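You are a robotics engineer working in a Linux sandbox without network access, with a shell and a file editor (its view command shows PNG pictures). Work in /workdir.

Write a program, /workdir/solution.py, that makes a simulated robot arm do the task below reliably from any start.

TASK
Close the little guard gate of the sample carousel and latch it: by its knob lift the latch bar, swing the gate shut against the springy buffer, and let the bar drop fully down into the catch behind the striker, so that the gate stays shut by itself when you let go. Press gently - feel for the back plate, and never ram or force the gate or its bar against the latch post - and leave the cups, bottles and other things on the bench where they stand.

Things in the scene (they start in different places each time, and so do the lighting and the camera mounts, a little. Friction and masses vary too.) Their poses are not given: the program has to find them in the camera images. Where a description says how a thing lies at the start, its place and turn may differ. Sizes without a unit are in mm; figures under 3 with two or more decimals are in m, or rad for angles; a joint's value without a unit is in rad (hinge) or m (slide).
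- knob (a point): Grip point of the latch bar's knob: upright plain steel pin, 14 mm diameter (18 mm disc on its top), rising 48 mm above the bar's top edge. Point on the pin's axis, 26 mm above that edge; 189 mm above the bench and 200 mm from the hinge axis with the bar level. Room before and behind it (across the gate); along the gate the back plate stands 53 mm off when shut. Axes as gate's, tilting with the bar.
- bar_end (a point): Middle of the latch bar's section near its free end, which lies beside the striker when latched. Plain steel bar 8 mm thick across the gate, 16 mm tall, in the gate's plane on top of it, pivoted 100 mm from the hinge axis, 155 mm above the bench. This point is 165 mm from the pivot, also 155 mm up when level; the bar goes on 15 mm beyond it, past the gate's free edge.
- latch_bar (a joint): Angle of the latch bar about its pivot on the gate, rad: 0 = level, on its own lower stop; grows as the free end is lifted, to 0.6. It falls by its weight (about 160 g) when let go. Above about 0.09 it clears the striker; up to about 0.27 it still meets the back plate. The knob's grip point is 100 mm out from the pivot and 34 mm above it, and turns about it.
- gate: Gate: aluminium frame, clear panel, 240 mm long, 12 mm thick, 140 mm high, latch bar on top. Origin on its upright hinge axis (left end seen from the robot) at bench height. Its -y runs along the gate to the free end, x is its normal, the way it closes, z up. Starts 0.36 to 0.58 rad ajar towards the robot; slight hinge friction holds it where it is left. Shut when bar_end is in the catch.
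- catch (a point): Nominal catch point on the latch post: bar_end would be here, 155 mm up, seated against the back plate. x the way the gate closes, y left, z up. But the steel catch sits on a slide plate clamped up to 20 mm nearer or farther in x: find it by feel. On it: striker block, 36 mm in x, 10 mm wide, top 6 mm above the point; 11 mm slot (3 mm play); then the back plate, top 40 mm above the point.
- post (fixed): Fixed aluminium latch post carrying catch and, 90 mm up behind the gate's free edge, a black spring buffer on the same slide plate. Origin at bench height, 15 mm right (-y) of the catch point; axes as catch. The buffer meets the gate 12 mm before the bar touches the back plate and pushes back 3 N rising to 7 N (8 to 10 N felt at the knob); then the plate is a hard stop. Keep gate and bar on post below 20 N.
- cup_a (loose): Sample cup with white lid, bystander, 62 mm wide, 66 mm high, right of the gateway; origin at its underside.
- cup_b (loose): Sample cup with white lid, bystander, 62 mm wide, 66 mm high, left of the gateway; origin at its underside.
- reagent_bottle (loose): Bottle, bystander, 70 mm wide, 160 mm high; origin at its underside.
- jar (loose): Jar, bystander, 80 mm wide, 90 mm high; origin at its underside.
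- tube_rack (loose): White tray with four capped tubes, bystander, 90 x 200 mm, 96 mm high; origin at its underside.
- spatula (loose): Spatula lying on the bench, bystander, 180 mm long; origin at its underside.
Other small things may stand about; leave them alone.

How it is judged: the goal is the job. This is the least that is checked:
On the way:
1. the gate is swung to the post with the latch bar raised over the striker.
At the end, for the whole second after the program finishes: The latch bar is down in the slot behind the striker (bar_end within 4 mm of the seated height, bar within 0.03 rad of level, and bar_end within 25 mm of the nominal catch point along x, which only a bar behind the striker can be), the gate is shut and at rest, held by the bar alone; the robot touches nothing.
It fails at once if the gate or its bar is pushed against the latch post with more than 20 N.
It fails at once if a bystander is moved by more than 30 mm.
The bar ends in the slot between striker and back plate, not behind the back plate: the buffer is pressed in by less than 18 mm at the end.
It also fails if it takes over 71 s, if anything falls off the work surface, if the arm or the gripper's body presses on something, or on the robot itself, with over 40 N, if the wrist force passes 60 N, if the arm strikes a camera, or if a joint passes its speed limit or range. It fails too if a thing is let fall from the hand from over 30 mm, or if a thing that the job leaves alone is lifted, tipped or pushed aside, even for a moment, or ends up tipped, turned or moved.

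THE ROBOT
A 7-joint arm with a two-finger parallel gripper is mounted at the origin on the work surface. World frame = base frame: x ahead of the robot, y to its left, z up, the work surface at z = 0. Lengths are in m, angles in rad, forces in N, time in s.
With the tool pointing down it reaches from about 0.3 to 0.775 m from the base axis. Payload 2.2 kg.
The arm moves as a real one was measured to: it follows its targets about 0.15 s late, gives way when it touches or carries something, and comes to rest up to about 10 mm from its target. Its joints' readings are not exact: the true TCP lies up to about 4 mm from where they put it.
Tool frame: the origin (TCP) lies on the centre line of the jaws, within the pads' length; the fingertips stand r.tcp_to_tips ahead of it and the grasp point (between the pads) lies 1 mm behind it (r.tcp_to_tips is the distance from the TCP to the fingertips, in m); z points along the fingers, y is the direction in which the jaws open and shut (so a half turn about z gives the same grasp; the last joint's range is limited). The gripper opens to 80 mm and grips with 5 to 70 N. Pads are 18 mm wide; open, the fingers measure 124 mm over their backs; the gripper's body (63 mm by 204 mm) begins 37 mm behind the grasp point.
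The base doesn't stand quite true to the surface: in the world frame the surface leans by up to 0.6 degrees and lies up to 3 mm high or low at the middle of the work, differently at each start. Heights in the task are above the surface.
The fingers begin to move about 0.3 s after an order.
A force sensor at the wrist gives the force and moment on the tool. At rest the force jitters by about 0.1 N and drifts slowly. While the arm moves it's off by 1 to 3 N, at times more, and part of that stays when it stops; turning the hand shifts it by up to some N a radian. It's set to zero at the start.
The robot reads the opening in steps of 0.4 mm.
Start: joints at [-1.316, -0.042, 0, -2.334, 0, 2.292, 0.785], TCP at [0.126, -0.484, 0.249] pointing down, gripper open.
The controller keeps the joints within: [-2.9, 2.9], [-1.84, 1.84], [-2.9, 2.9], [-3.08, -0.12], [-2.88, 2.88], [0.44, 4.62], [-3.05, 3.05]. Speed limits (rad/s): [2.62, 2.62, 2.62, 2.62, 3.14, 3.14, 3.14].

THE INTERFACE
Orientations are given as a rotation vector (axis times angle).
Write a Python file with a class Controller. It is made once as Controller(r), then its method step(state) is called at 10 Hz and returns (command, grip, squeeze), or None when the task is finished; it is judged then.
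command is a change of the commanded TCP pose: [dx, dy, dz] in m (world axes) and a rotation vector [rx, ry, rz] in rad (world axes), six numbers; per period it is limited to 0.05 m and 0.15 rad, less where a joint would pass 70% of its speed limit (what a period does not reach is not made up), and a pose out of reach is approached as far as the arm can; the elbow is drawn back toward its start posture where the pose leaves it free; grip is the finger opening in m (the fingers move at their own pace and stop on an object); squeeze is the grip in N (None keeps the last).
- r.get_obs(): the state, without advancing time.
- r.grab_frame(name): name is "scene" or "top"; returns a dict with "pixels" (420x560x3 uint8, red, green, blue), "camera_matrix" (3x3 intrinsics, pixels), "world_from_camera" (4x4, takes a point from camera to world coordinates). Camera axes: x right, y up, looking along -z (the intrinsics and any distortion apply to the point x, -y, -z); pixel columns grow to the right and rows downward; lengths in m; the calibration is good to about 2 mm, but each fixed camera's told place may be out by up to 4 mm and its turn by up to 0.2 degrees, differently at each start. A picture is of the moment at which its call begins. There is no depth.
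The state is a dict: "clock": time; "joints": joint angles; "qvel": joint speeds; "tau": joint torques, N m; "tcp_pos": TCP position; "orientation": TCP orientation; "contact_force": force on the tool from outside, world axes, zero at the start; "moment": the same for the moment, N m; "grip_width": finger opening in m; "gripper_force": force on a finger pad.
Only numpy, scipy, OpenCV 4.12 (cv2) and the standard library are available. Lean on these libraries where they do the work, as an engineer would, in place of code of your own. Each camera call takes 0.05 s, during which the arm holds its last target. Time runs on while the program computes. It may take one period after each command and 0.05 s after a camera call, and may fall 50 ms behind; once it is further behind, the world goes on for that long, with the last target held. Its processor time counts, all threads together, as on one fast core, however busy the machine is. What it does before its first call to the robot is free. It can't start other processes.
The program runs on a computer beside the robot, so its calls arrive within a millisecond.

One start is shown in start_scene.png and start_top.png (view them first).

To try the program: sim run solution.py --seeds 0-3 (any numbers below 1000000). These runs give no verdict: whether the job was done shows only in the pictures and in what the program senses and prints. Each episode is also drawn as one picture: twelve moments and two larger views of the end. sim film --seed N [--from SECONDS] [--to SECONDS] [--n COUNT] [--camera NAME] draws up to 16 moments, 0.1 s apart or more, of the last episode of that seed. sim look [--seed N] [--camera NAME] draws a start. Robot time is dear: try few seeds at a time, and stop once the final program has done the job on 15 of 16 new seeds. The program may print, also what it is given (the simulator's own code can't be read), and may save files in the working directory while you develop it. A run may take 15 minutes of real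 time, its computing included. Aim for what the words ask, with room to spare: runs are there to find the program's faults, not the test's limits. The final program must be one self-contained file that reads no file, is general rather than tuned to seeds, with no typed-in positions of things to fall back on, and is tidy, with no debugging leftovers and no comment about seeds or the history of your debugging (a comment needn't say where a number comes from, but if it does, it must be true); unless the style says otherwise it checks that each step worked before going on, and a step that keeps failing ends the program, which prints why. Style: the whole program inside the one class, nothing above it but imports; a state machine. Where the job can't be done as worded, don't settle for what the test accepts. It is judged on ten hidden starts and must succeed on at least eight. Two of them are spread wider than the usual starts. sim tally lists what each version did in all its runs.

View /workdir/start_scene.png

View /workdir/start_top.png

```bash
cd /workdir; ls -la; sim --help; sim run --help; sim look --help; sim film --help; nproc; python3 -V
```

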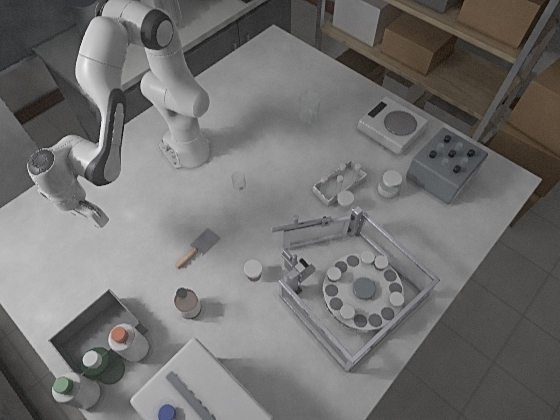

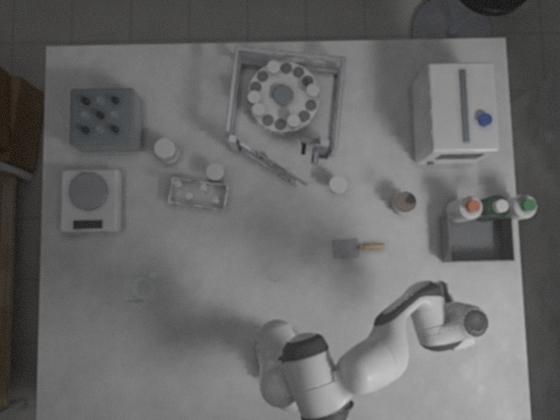

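```text
total 624
drwxr-xr-x  3 agent agent   4096 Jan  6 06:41 .
drwxr-xr-x 23 root  root    4096 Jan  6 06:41 ..
drwxr-xr-x  2 agent agent   4096 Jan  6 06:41 pics
-rw-r--r--  1 agent agent 333872 Jan  1  1970 start_scene.png
-rw-r--r--  1 agent agent 287674 Jan  1  1970 start_top.png
usage: sim [-h] {run,look,film,tally} ...

positional arguments:
  {run,look,film,tally}

options:
  -h, --help            show this help message and exit
usage: sim run [-h] [--seeds SEEDS] [--film] program

positional arguments:
  program

options:
  -h, --help     show this help message and exit
  --seeds SEEDS
  --film
usage: sim look [-h] [--seed SEED] [--camera CAMERA]

options:
  -h, --help       show this help message and exit
  --seed SEED
  --camera CAMERA
usage: sim film [-h] [--seed SEED] [--from START] [--to STOP] [--n N]
                [--camera CAMERA]

options:
  -h, --help       show this help message and exit
  --seed SEED
  --from START
  --to STOP
  --n N
  --camera CAMERA
4
Python 3.13.15
```

```bash
cd /workdir; python3 -c "
import cv2
a=cv2.imread('start_scene.png');b=cv2.imread('start_top.png');print(a.shape)
cv2.imwrite('/tmp/z.png',np.hstack([cv2.resize(a[190:330,250:390],None,fx=6,fy=6,interpolation=cv2.INTER_CUBIC),cv2.resize(b[80:220,215:355],None,fx=6,fy=6,interpolation=cv2.INTER_CUBIC)])) if (np:=__import__('numpy')) else 0
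"; sim look --seed 1; ls pics; pip list 2>/dev/null
```

View /tmp/z.png

```text
(420, 560, 3)
picture: /workdir/pics/look_1.png
look_1.png
```

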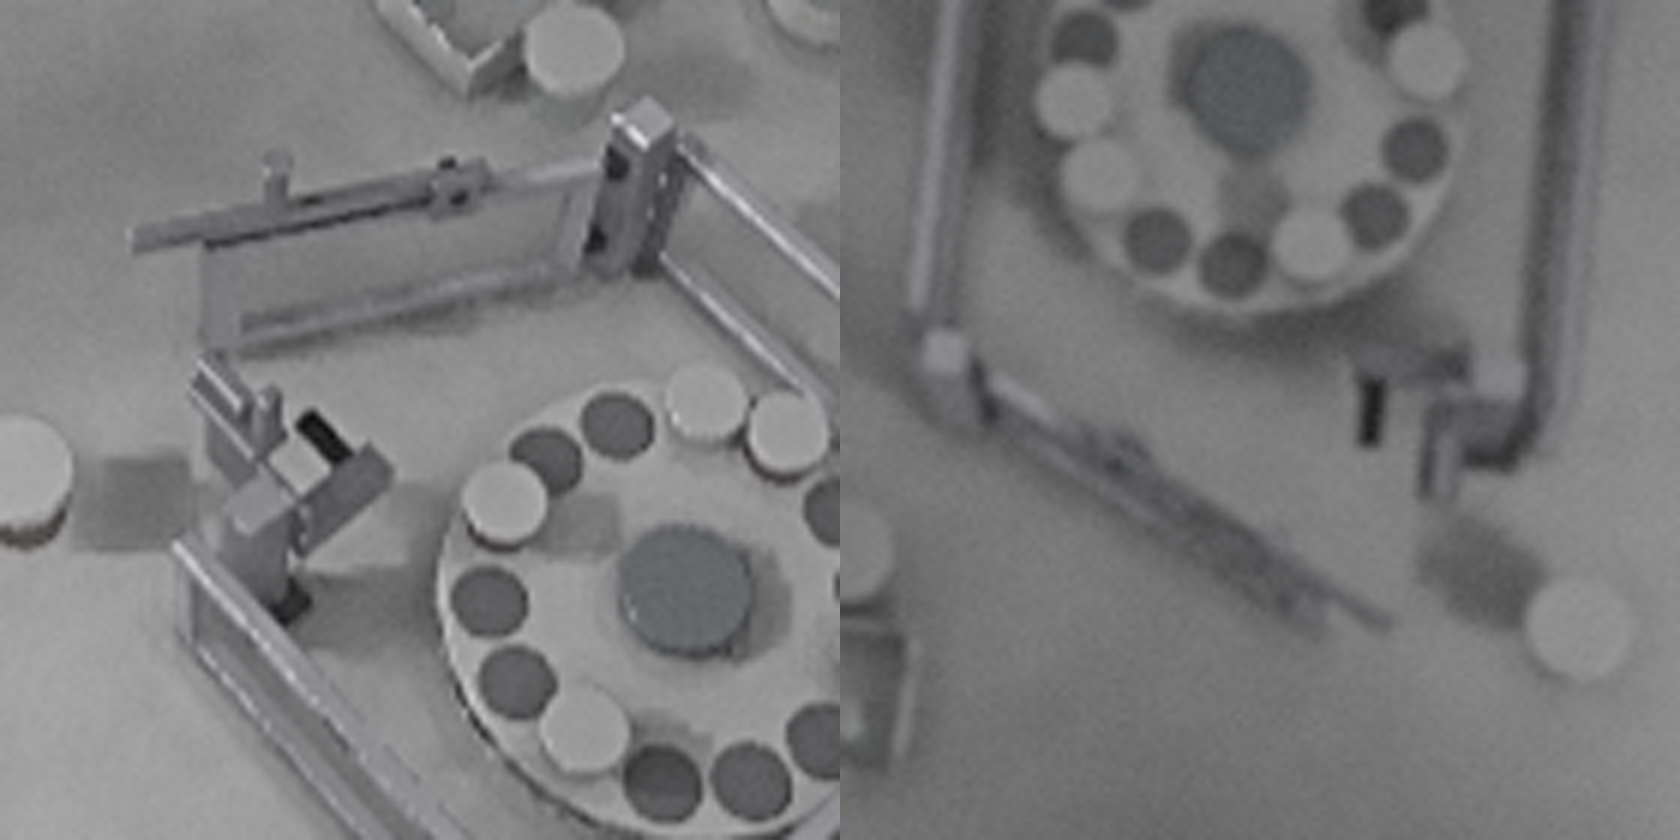

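```bash
cd /workdir; mkdir -p dev/data; cat > dev/grab.py <<'E'
import numpy as np, time, os
class Controller:
    def __init__(self, r): self.r=r
    def step(self, s):
        d={}
        for n in ("scene","top"):
            fs=[self.r.grab_frame(n) for _ in range(4)]
            d[n]=np.array([f["pixels"] for f in fs]); d[n+"_K"]=fs[0]["camera_matrix"]; d[n+"_T"]=fs[0]["world_from_camera"]
        k=len(os.listdir("/workdir/dev/data"))
        np.savez("/workdir/dev/data/tmp_%d.npz"%time.time_ns(),**d)
        print(fs[0].keys(), s, self.r.tcp_to_tips, [a for a in dir(self.r) if a[0]!='_'])
        print(d["scene_K"],d["scene_T"],d["top_K"],d["top_T"])
        return None
E
time sim run dev/grab.py --seeds 0; ls dev/data pics
```

View /workdir/pics/look_1.png

```text
seed 0: ran (1.7 s)
  peaks (forces smoothed over 0.04 s; joint_speed as a share of its limit): {'wrist_N': 0.05, 'joint_speed': 0.0}
  printed:
    dict_keys(['pixels', 'camera_matrix', 'world_from_camera']) {'clock': 0.0, 'joints': array([-1.31610886e+00, -4.26572842e-02,  1.17181294e-04, -2.33736938e+00,
           -8.53053857e-08,  2.29222131e+00,  7.85417080e-01]), 'qvel': array([-0.00332743, -0.00219663, -0.00260477, -0.00012639,  0.00188961,
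            0.00505897,  0.0003957 ]), 'tau': array([ -0.03731315, -26.87216557,  -0.07286382,  21.42318766,
             0.4757517 ,   2.47458383,   0.04040548]), 'tcp_pos': array([ 0.12571628, -0.4826607 ,  0.24829042]), 'orientation': array([-2.48446661,  1.92028059,  0.00309904]), 'contact_force': array([0., 0., 0.]), 'moment': array([-0.00160423, -0.00103768, -0.00241302]), 'gripper_force': 0.0, 'grip_width': 0.080514} 0.008 ['Unreachable', 'get_obs', 'grab_frame', 'tcp_to_tips']
    [[424.88699564   0.         278.56210815]
     [  0.         424.88699564 202.88671203]
     [  0.           0.           1.        ]] [[ 0.73845202 -0.57861451  0.34625693  0.98138156]
     [ 0.67429197  0.63032905 -0.38472799 -0.57465832]
     [ 0.0043534   0.51758143  0.85562288  1.3960097 ]
     [ 0.          0.          0.          1.        ]] [[527.64555208   0.         278.83989876]
     [  0.         527.64555208 209.8915117 ]
     [  0.           0.           1.        ]] [[-0.00591015  0.99179342 -0.1277141   0.25964293]
     [-0.99997118 -0.00647031 -0.00397163 -0.02583462]
     [-0.00476538  0.12768694  0.99180307  1.84639496]
     [ 0.          0.          0.          1.        ]]
1 run
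dev/data:
tmp_1799217754729237825.npz

pics:
look_1.png

real	0m4.647s
user	0m0.022s
sys	0m0.009s
```

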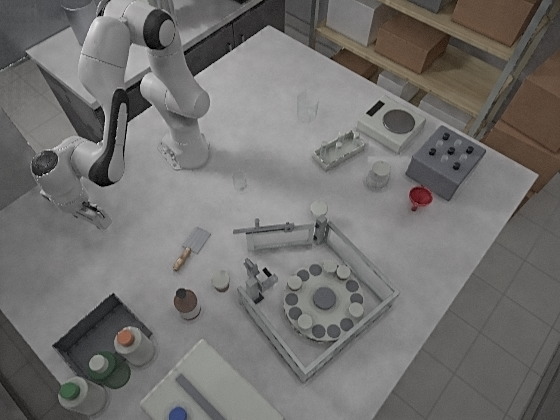

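```bash
cd /workdir; mv dev/data/tmp_*.npz dev/data/s0.npz; sed -i '/print(/d' dev/grab.py; for i in $(seq 1 23); do sim run dev/grab.py --seeds $i >/dev/null; mv dev/data/tmp_*.npz dev/data/s$i.npz; done
cat > dev/mont.py <<'E'
import numpy as np, cv2
for n,(x0,y0,w,h) in (("scene",(200,170,260,230)),("top",(170,20,230,200))):
  for p in range(2):
    ims=[]
    for i in range(12*p,12*p+12):
        d=np.load(f"dev/data/s{i}.npz"); a=d[n].mean(0)[y0:y0+h,x0:x0+w,::-1]
        a=np.clip(a/np.percentile(a,99.5)*255,0,255).astype(np.uint8)
        a=cv2.resize(a,None,fx=2,fy=2,interpolation=cv2.INTER_CUBIC);cv2.putText(a,str(i),(5,20),0,.7,(0,0,255),2);ims.append(a)
    cv2.imwrite(f"/tmp/m_{n}{p}.png",np.vstack([np.hstack(ims[k*4:k*4+4]) for k in range(3)]))
for i in range(6):
    d=np.load(f"dev/data/s{i}.npz"); print(d["scene_T"][:3,3],d["top_T"][:3,3],d["scene_K"][0],d["top_K"][0],d["scene"].astype(float).std(0,ddof=1).mean(),d["top"].astype(float).std(0,ddof=1).mean())
E
python3 dev/mont.py
```

View /tmp/m_scene0.png

View /tmp/m_top0.png

```text
[ 0.98138156 -0.57465832  1.3960097 ] [ 0.25964293 -0.02583462  1.84639496] [424.88699564   0.         278.56210815] [527.64555208   0.         278.83989876] 1.8690992118842862 1.8140044067974865
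[ 0.99430625 -0.58813406  1.35602117] [ 0.25975816 -0.0047164   1.86810991] [424.88699564   0.         278.56210815] [527.64555208   0.         278.83989876] 1.741635276591823 1.8320573492708223
[ 0.99864866 -0.5719272   1.38075121] [ 2.50676979e-01 -7.96797269e-04  1.86858198e+00] [424.88699564   0.         278.56210815] [527.64555208   0.         278.83989876] 1.9283896187999936 1.9406060595365373
[ 0.98589677 -0.58221714  1.38659035] [ 0.24867653 -0.01013162  1.8663109 ] [424.88699564   0.         278.56210815] [527.64555208   0.         278.83989876] 1.7960327171073402 1.9010328806310706
[ 1.00557263 -0.55009606  1.38421337] [ 0.25593974 -0.01524897  1.87498388] [424.88699564   0.         278.56210815] [527.64555208   0.         278.83989876] 1.9470993441320736 1.911803957395726
[ 0.986767   -0.59221016  1.37732069] [ 0.25354935 -0.00920578  1.8569744 ] [424.88699564   0.         278.56210815] [527.64555208   0.         278.83989876] 1.9563448310088785 1.9175416078797027
```

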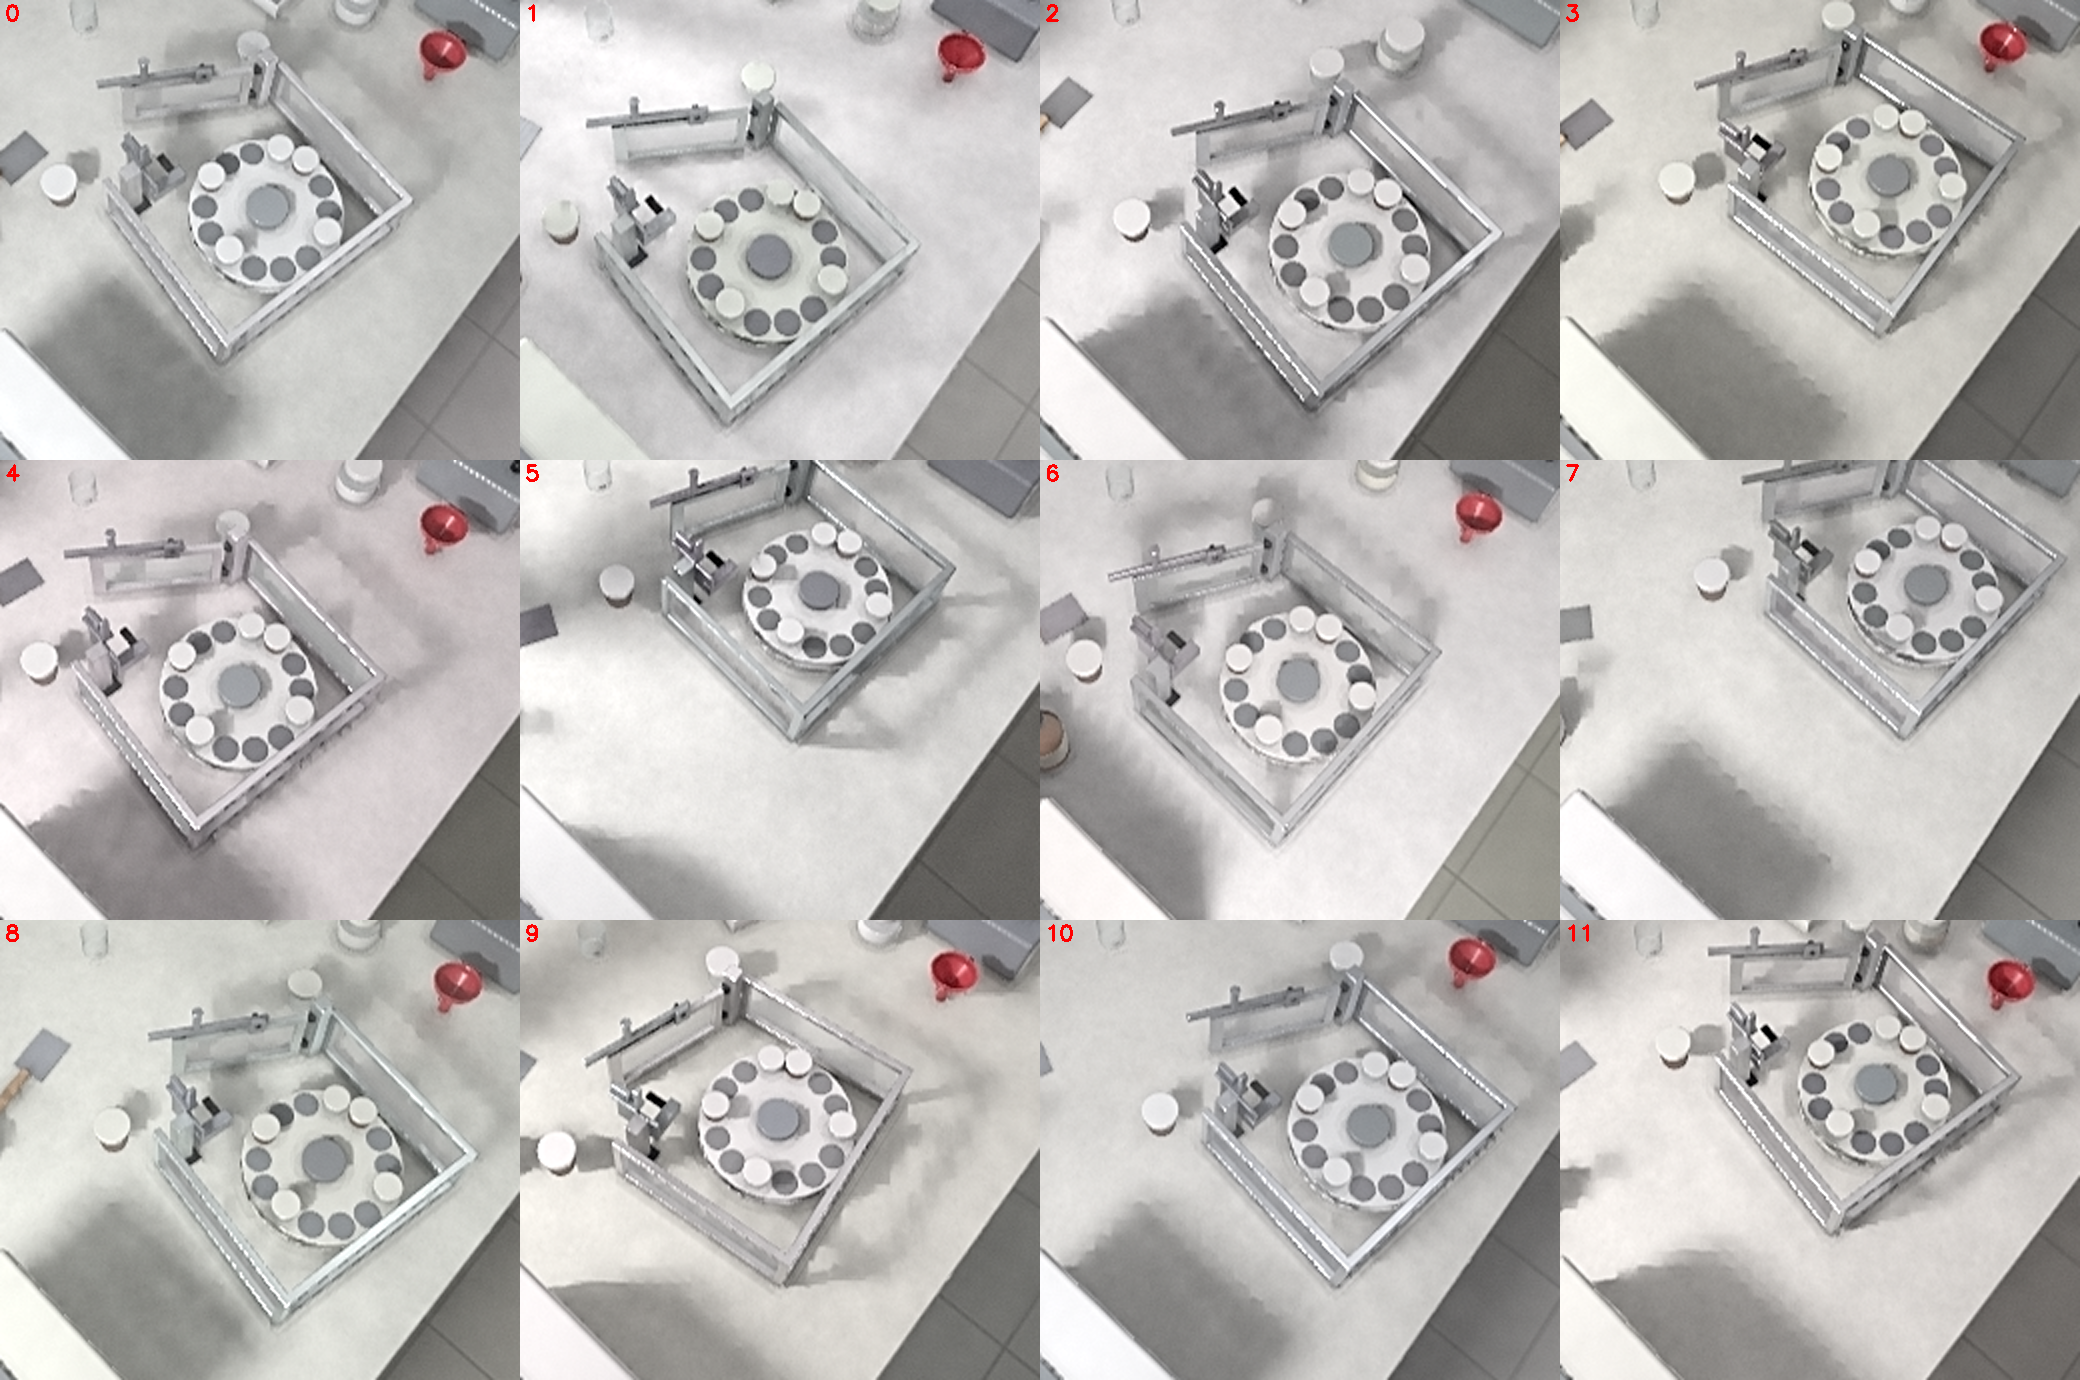

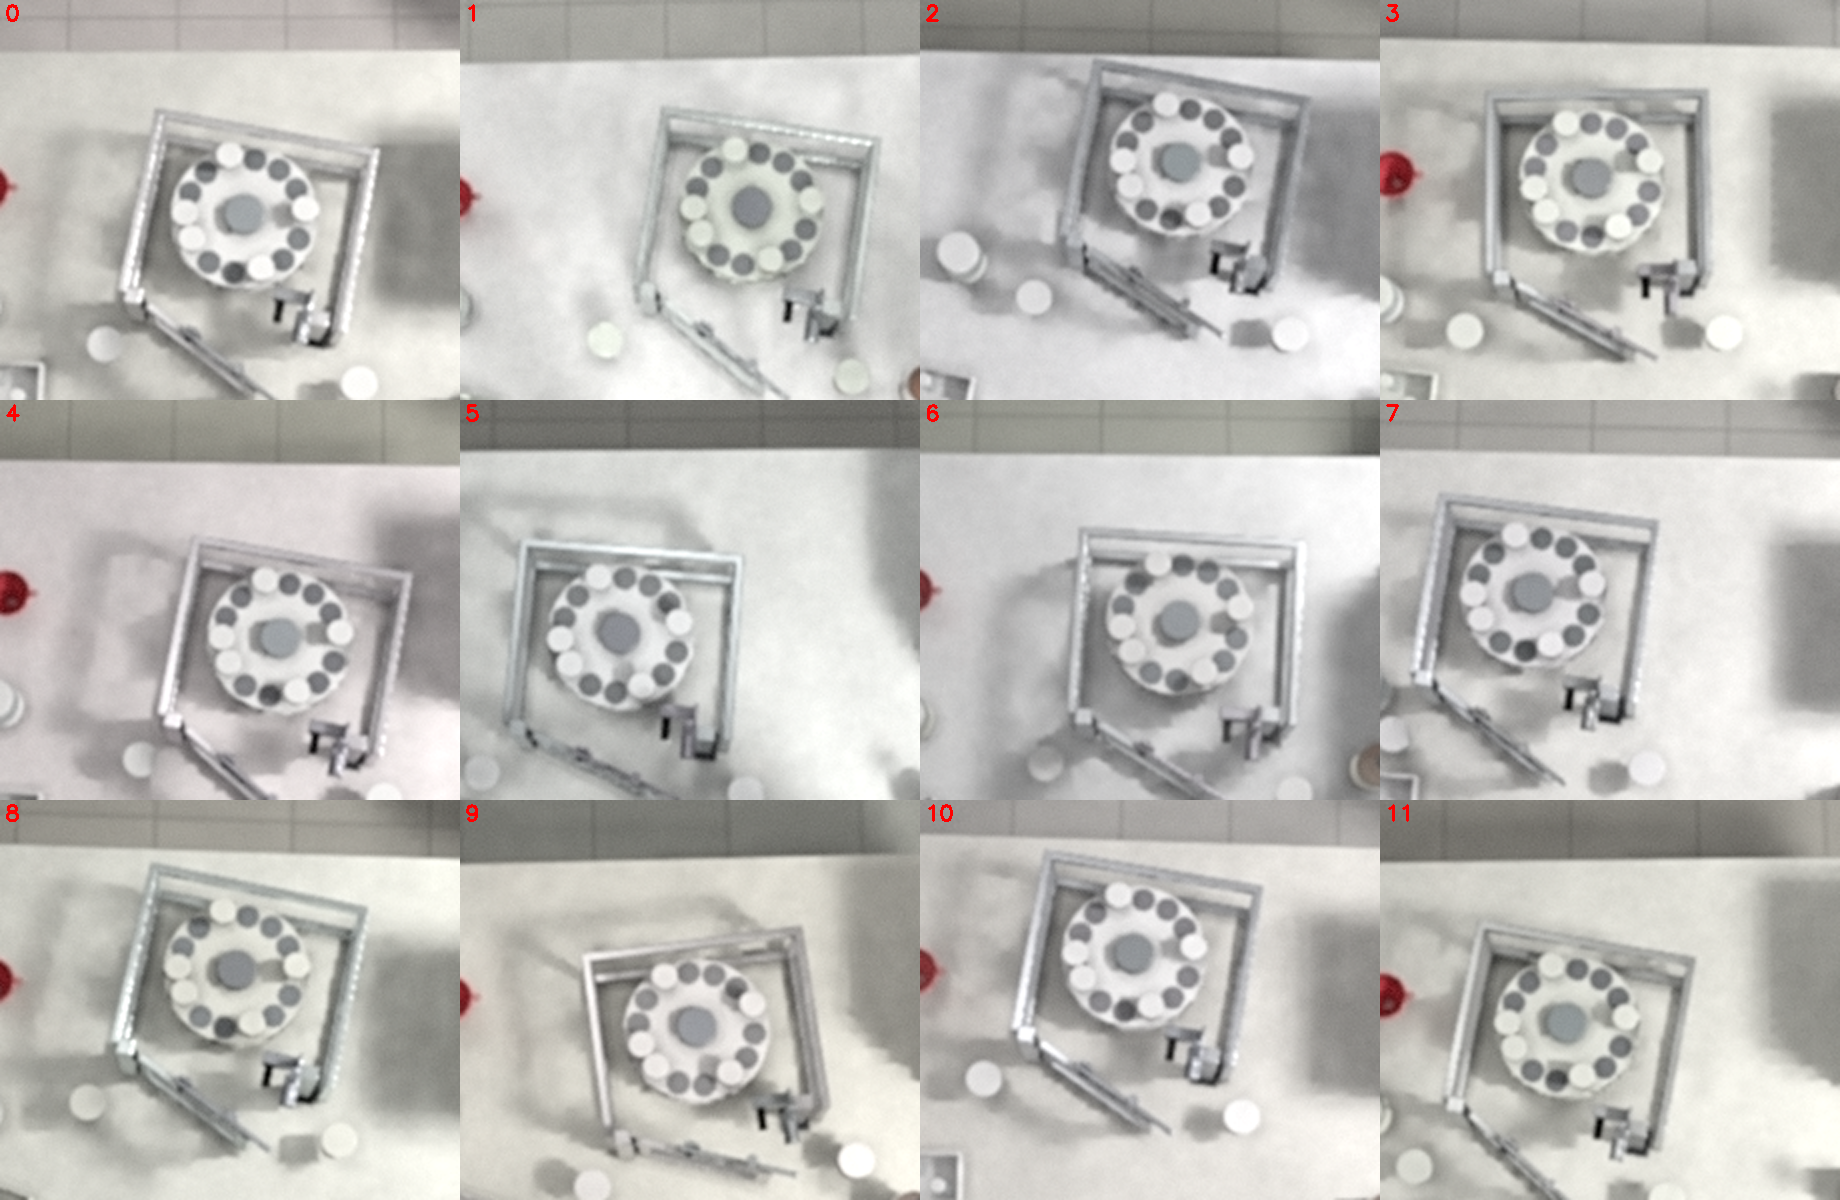

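```bash
cd /workdir; cat > dev/c.py <<'E'
import numpy as np, cv2
def load(i):
    d=np.load(f"/workdir/dev/data/s{i}.npz")
    return {n:dict(img=d[n].mean(0).astype(np.float32),g=d[n].mean((0,3)).astype(np.float32),K=d[n+"_K"],T=d[n+"_T"]) for n in("scene","top")}
def proj(c,P):
    P=np.asarray(P,float);q=(P-c["T"][:3,3])@c["T"][:3,:3]*[1,-1,-1]; q=q@c["K"].T; return q[...,:2]/q[...,2:]
def samp(c,P,key="g",it=cv2.INTER_CUBIC):
    u=proj(c,P).astype(np.float32); return cv2.remap(c[key],u[...,0],u[...,1],it)
def ray(c,uv):
    d=np.linalg.inv(c["K"])@[uv[0],uv[1],1]*[1,-1,-1]; return c["T"][:3,3],c["T"][:3,:3]@d
def Rz(a): return np.array([[np.cos(a),-np.sin(a),0],[np.sin(a),np.cos(a),0],[0,0,1]])
def nrm(a): 
    lo,hi=np.percentile(a,[.1,99.9]);return np.clip((a-lo)/(hi-lo)*255,0,255).astype(np.uint8)
E
cat > dev/a.py <<'E'
from c import *
d=load(3)
X,Y=np.meshgrid(np.arange(1.0,.3,-.001),np.arange(.35,-.35,-.001),indexing="ij")
o=[np.hstack([nrm(samp(d[n],np.dstack([X,Y,X*0+z]))) for n in d]) for z in (.05,.155)]
cv2.imwrite("/tmp/z.png",np.vstack(o))
E
cd dev; python3 a.py
```

View /tmp/z.png

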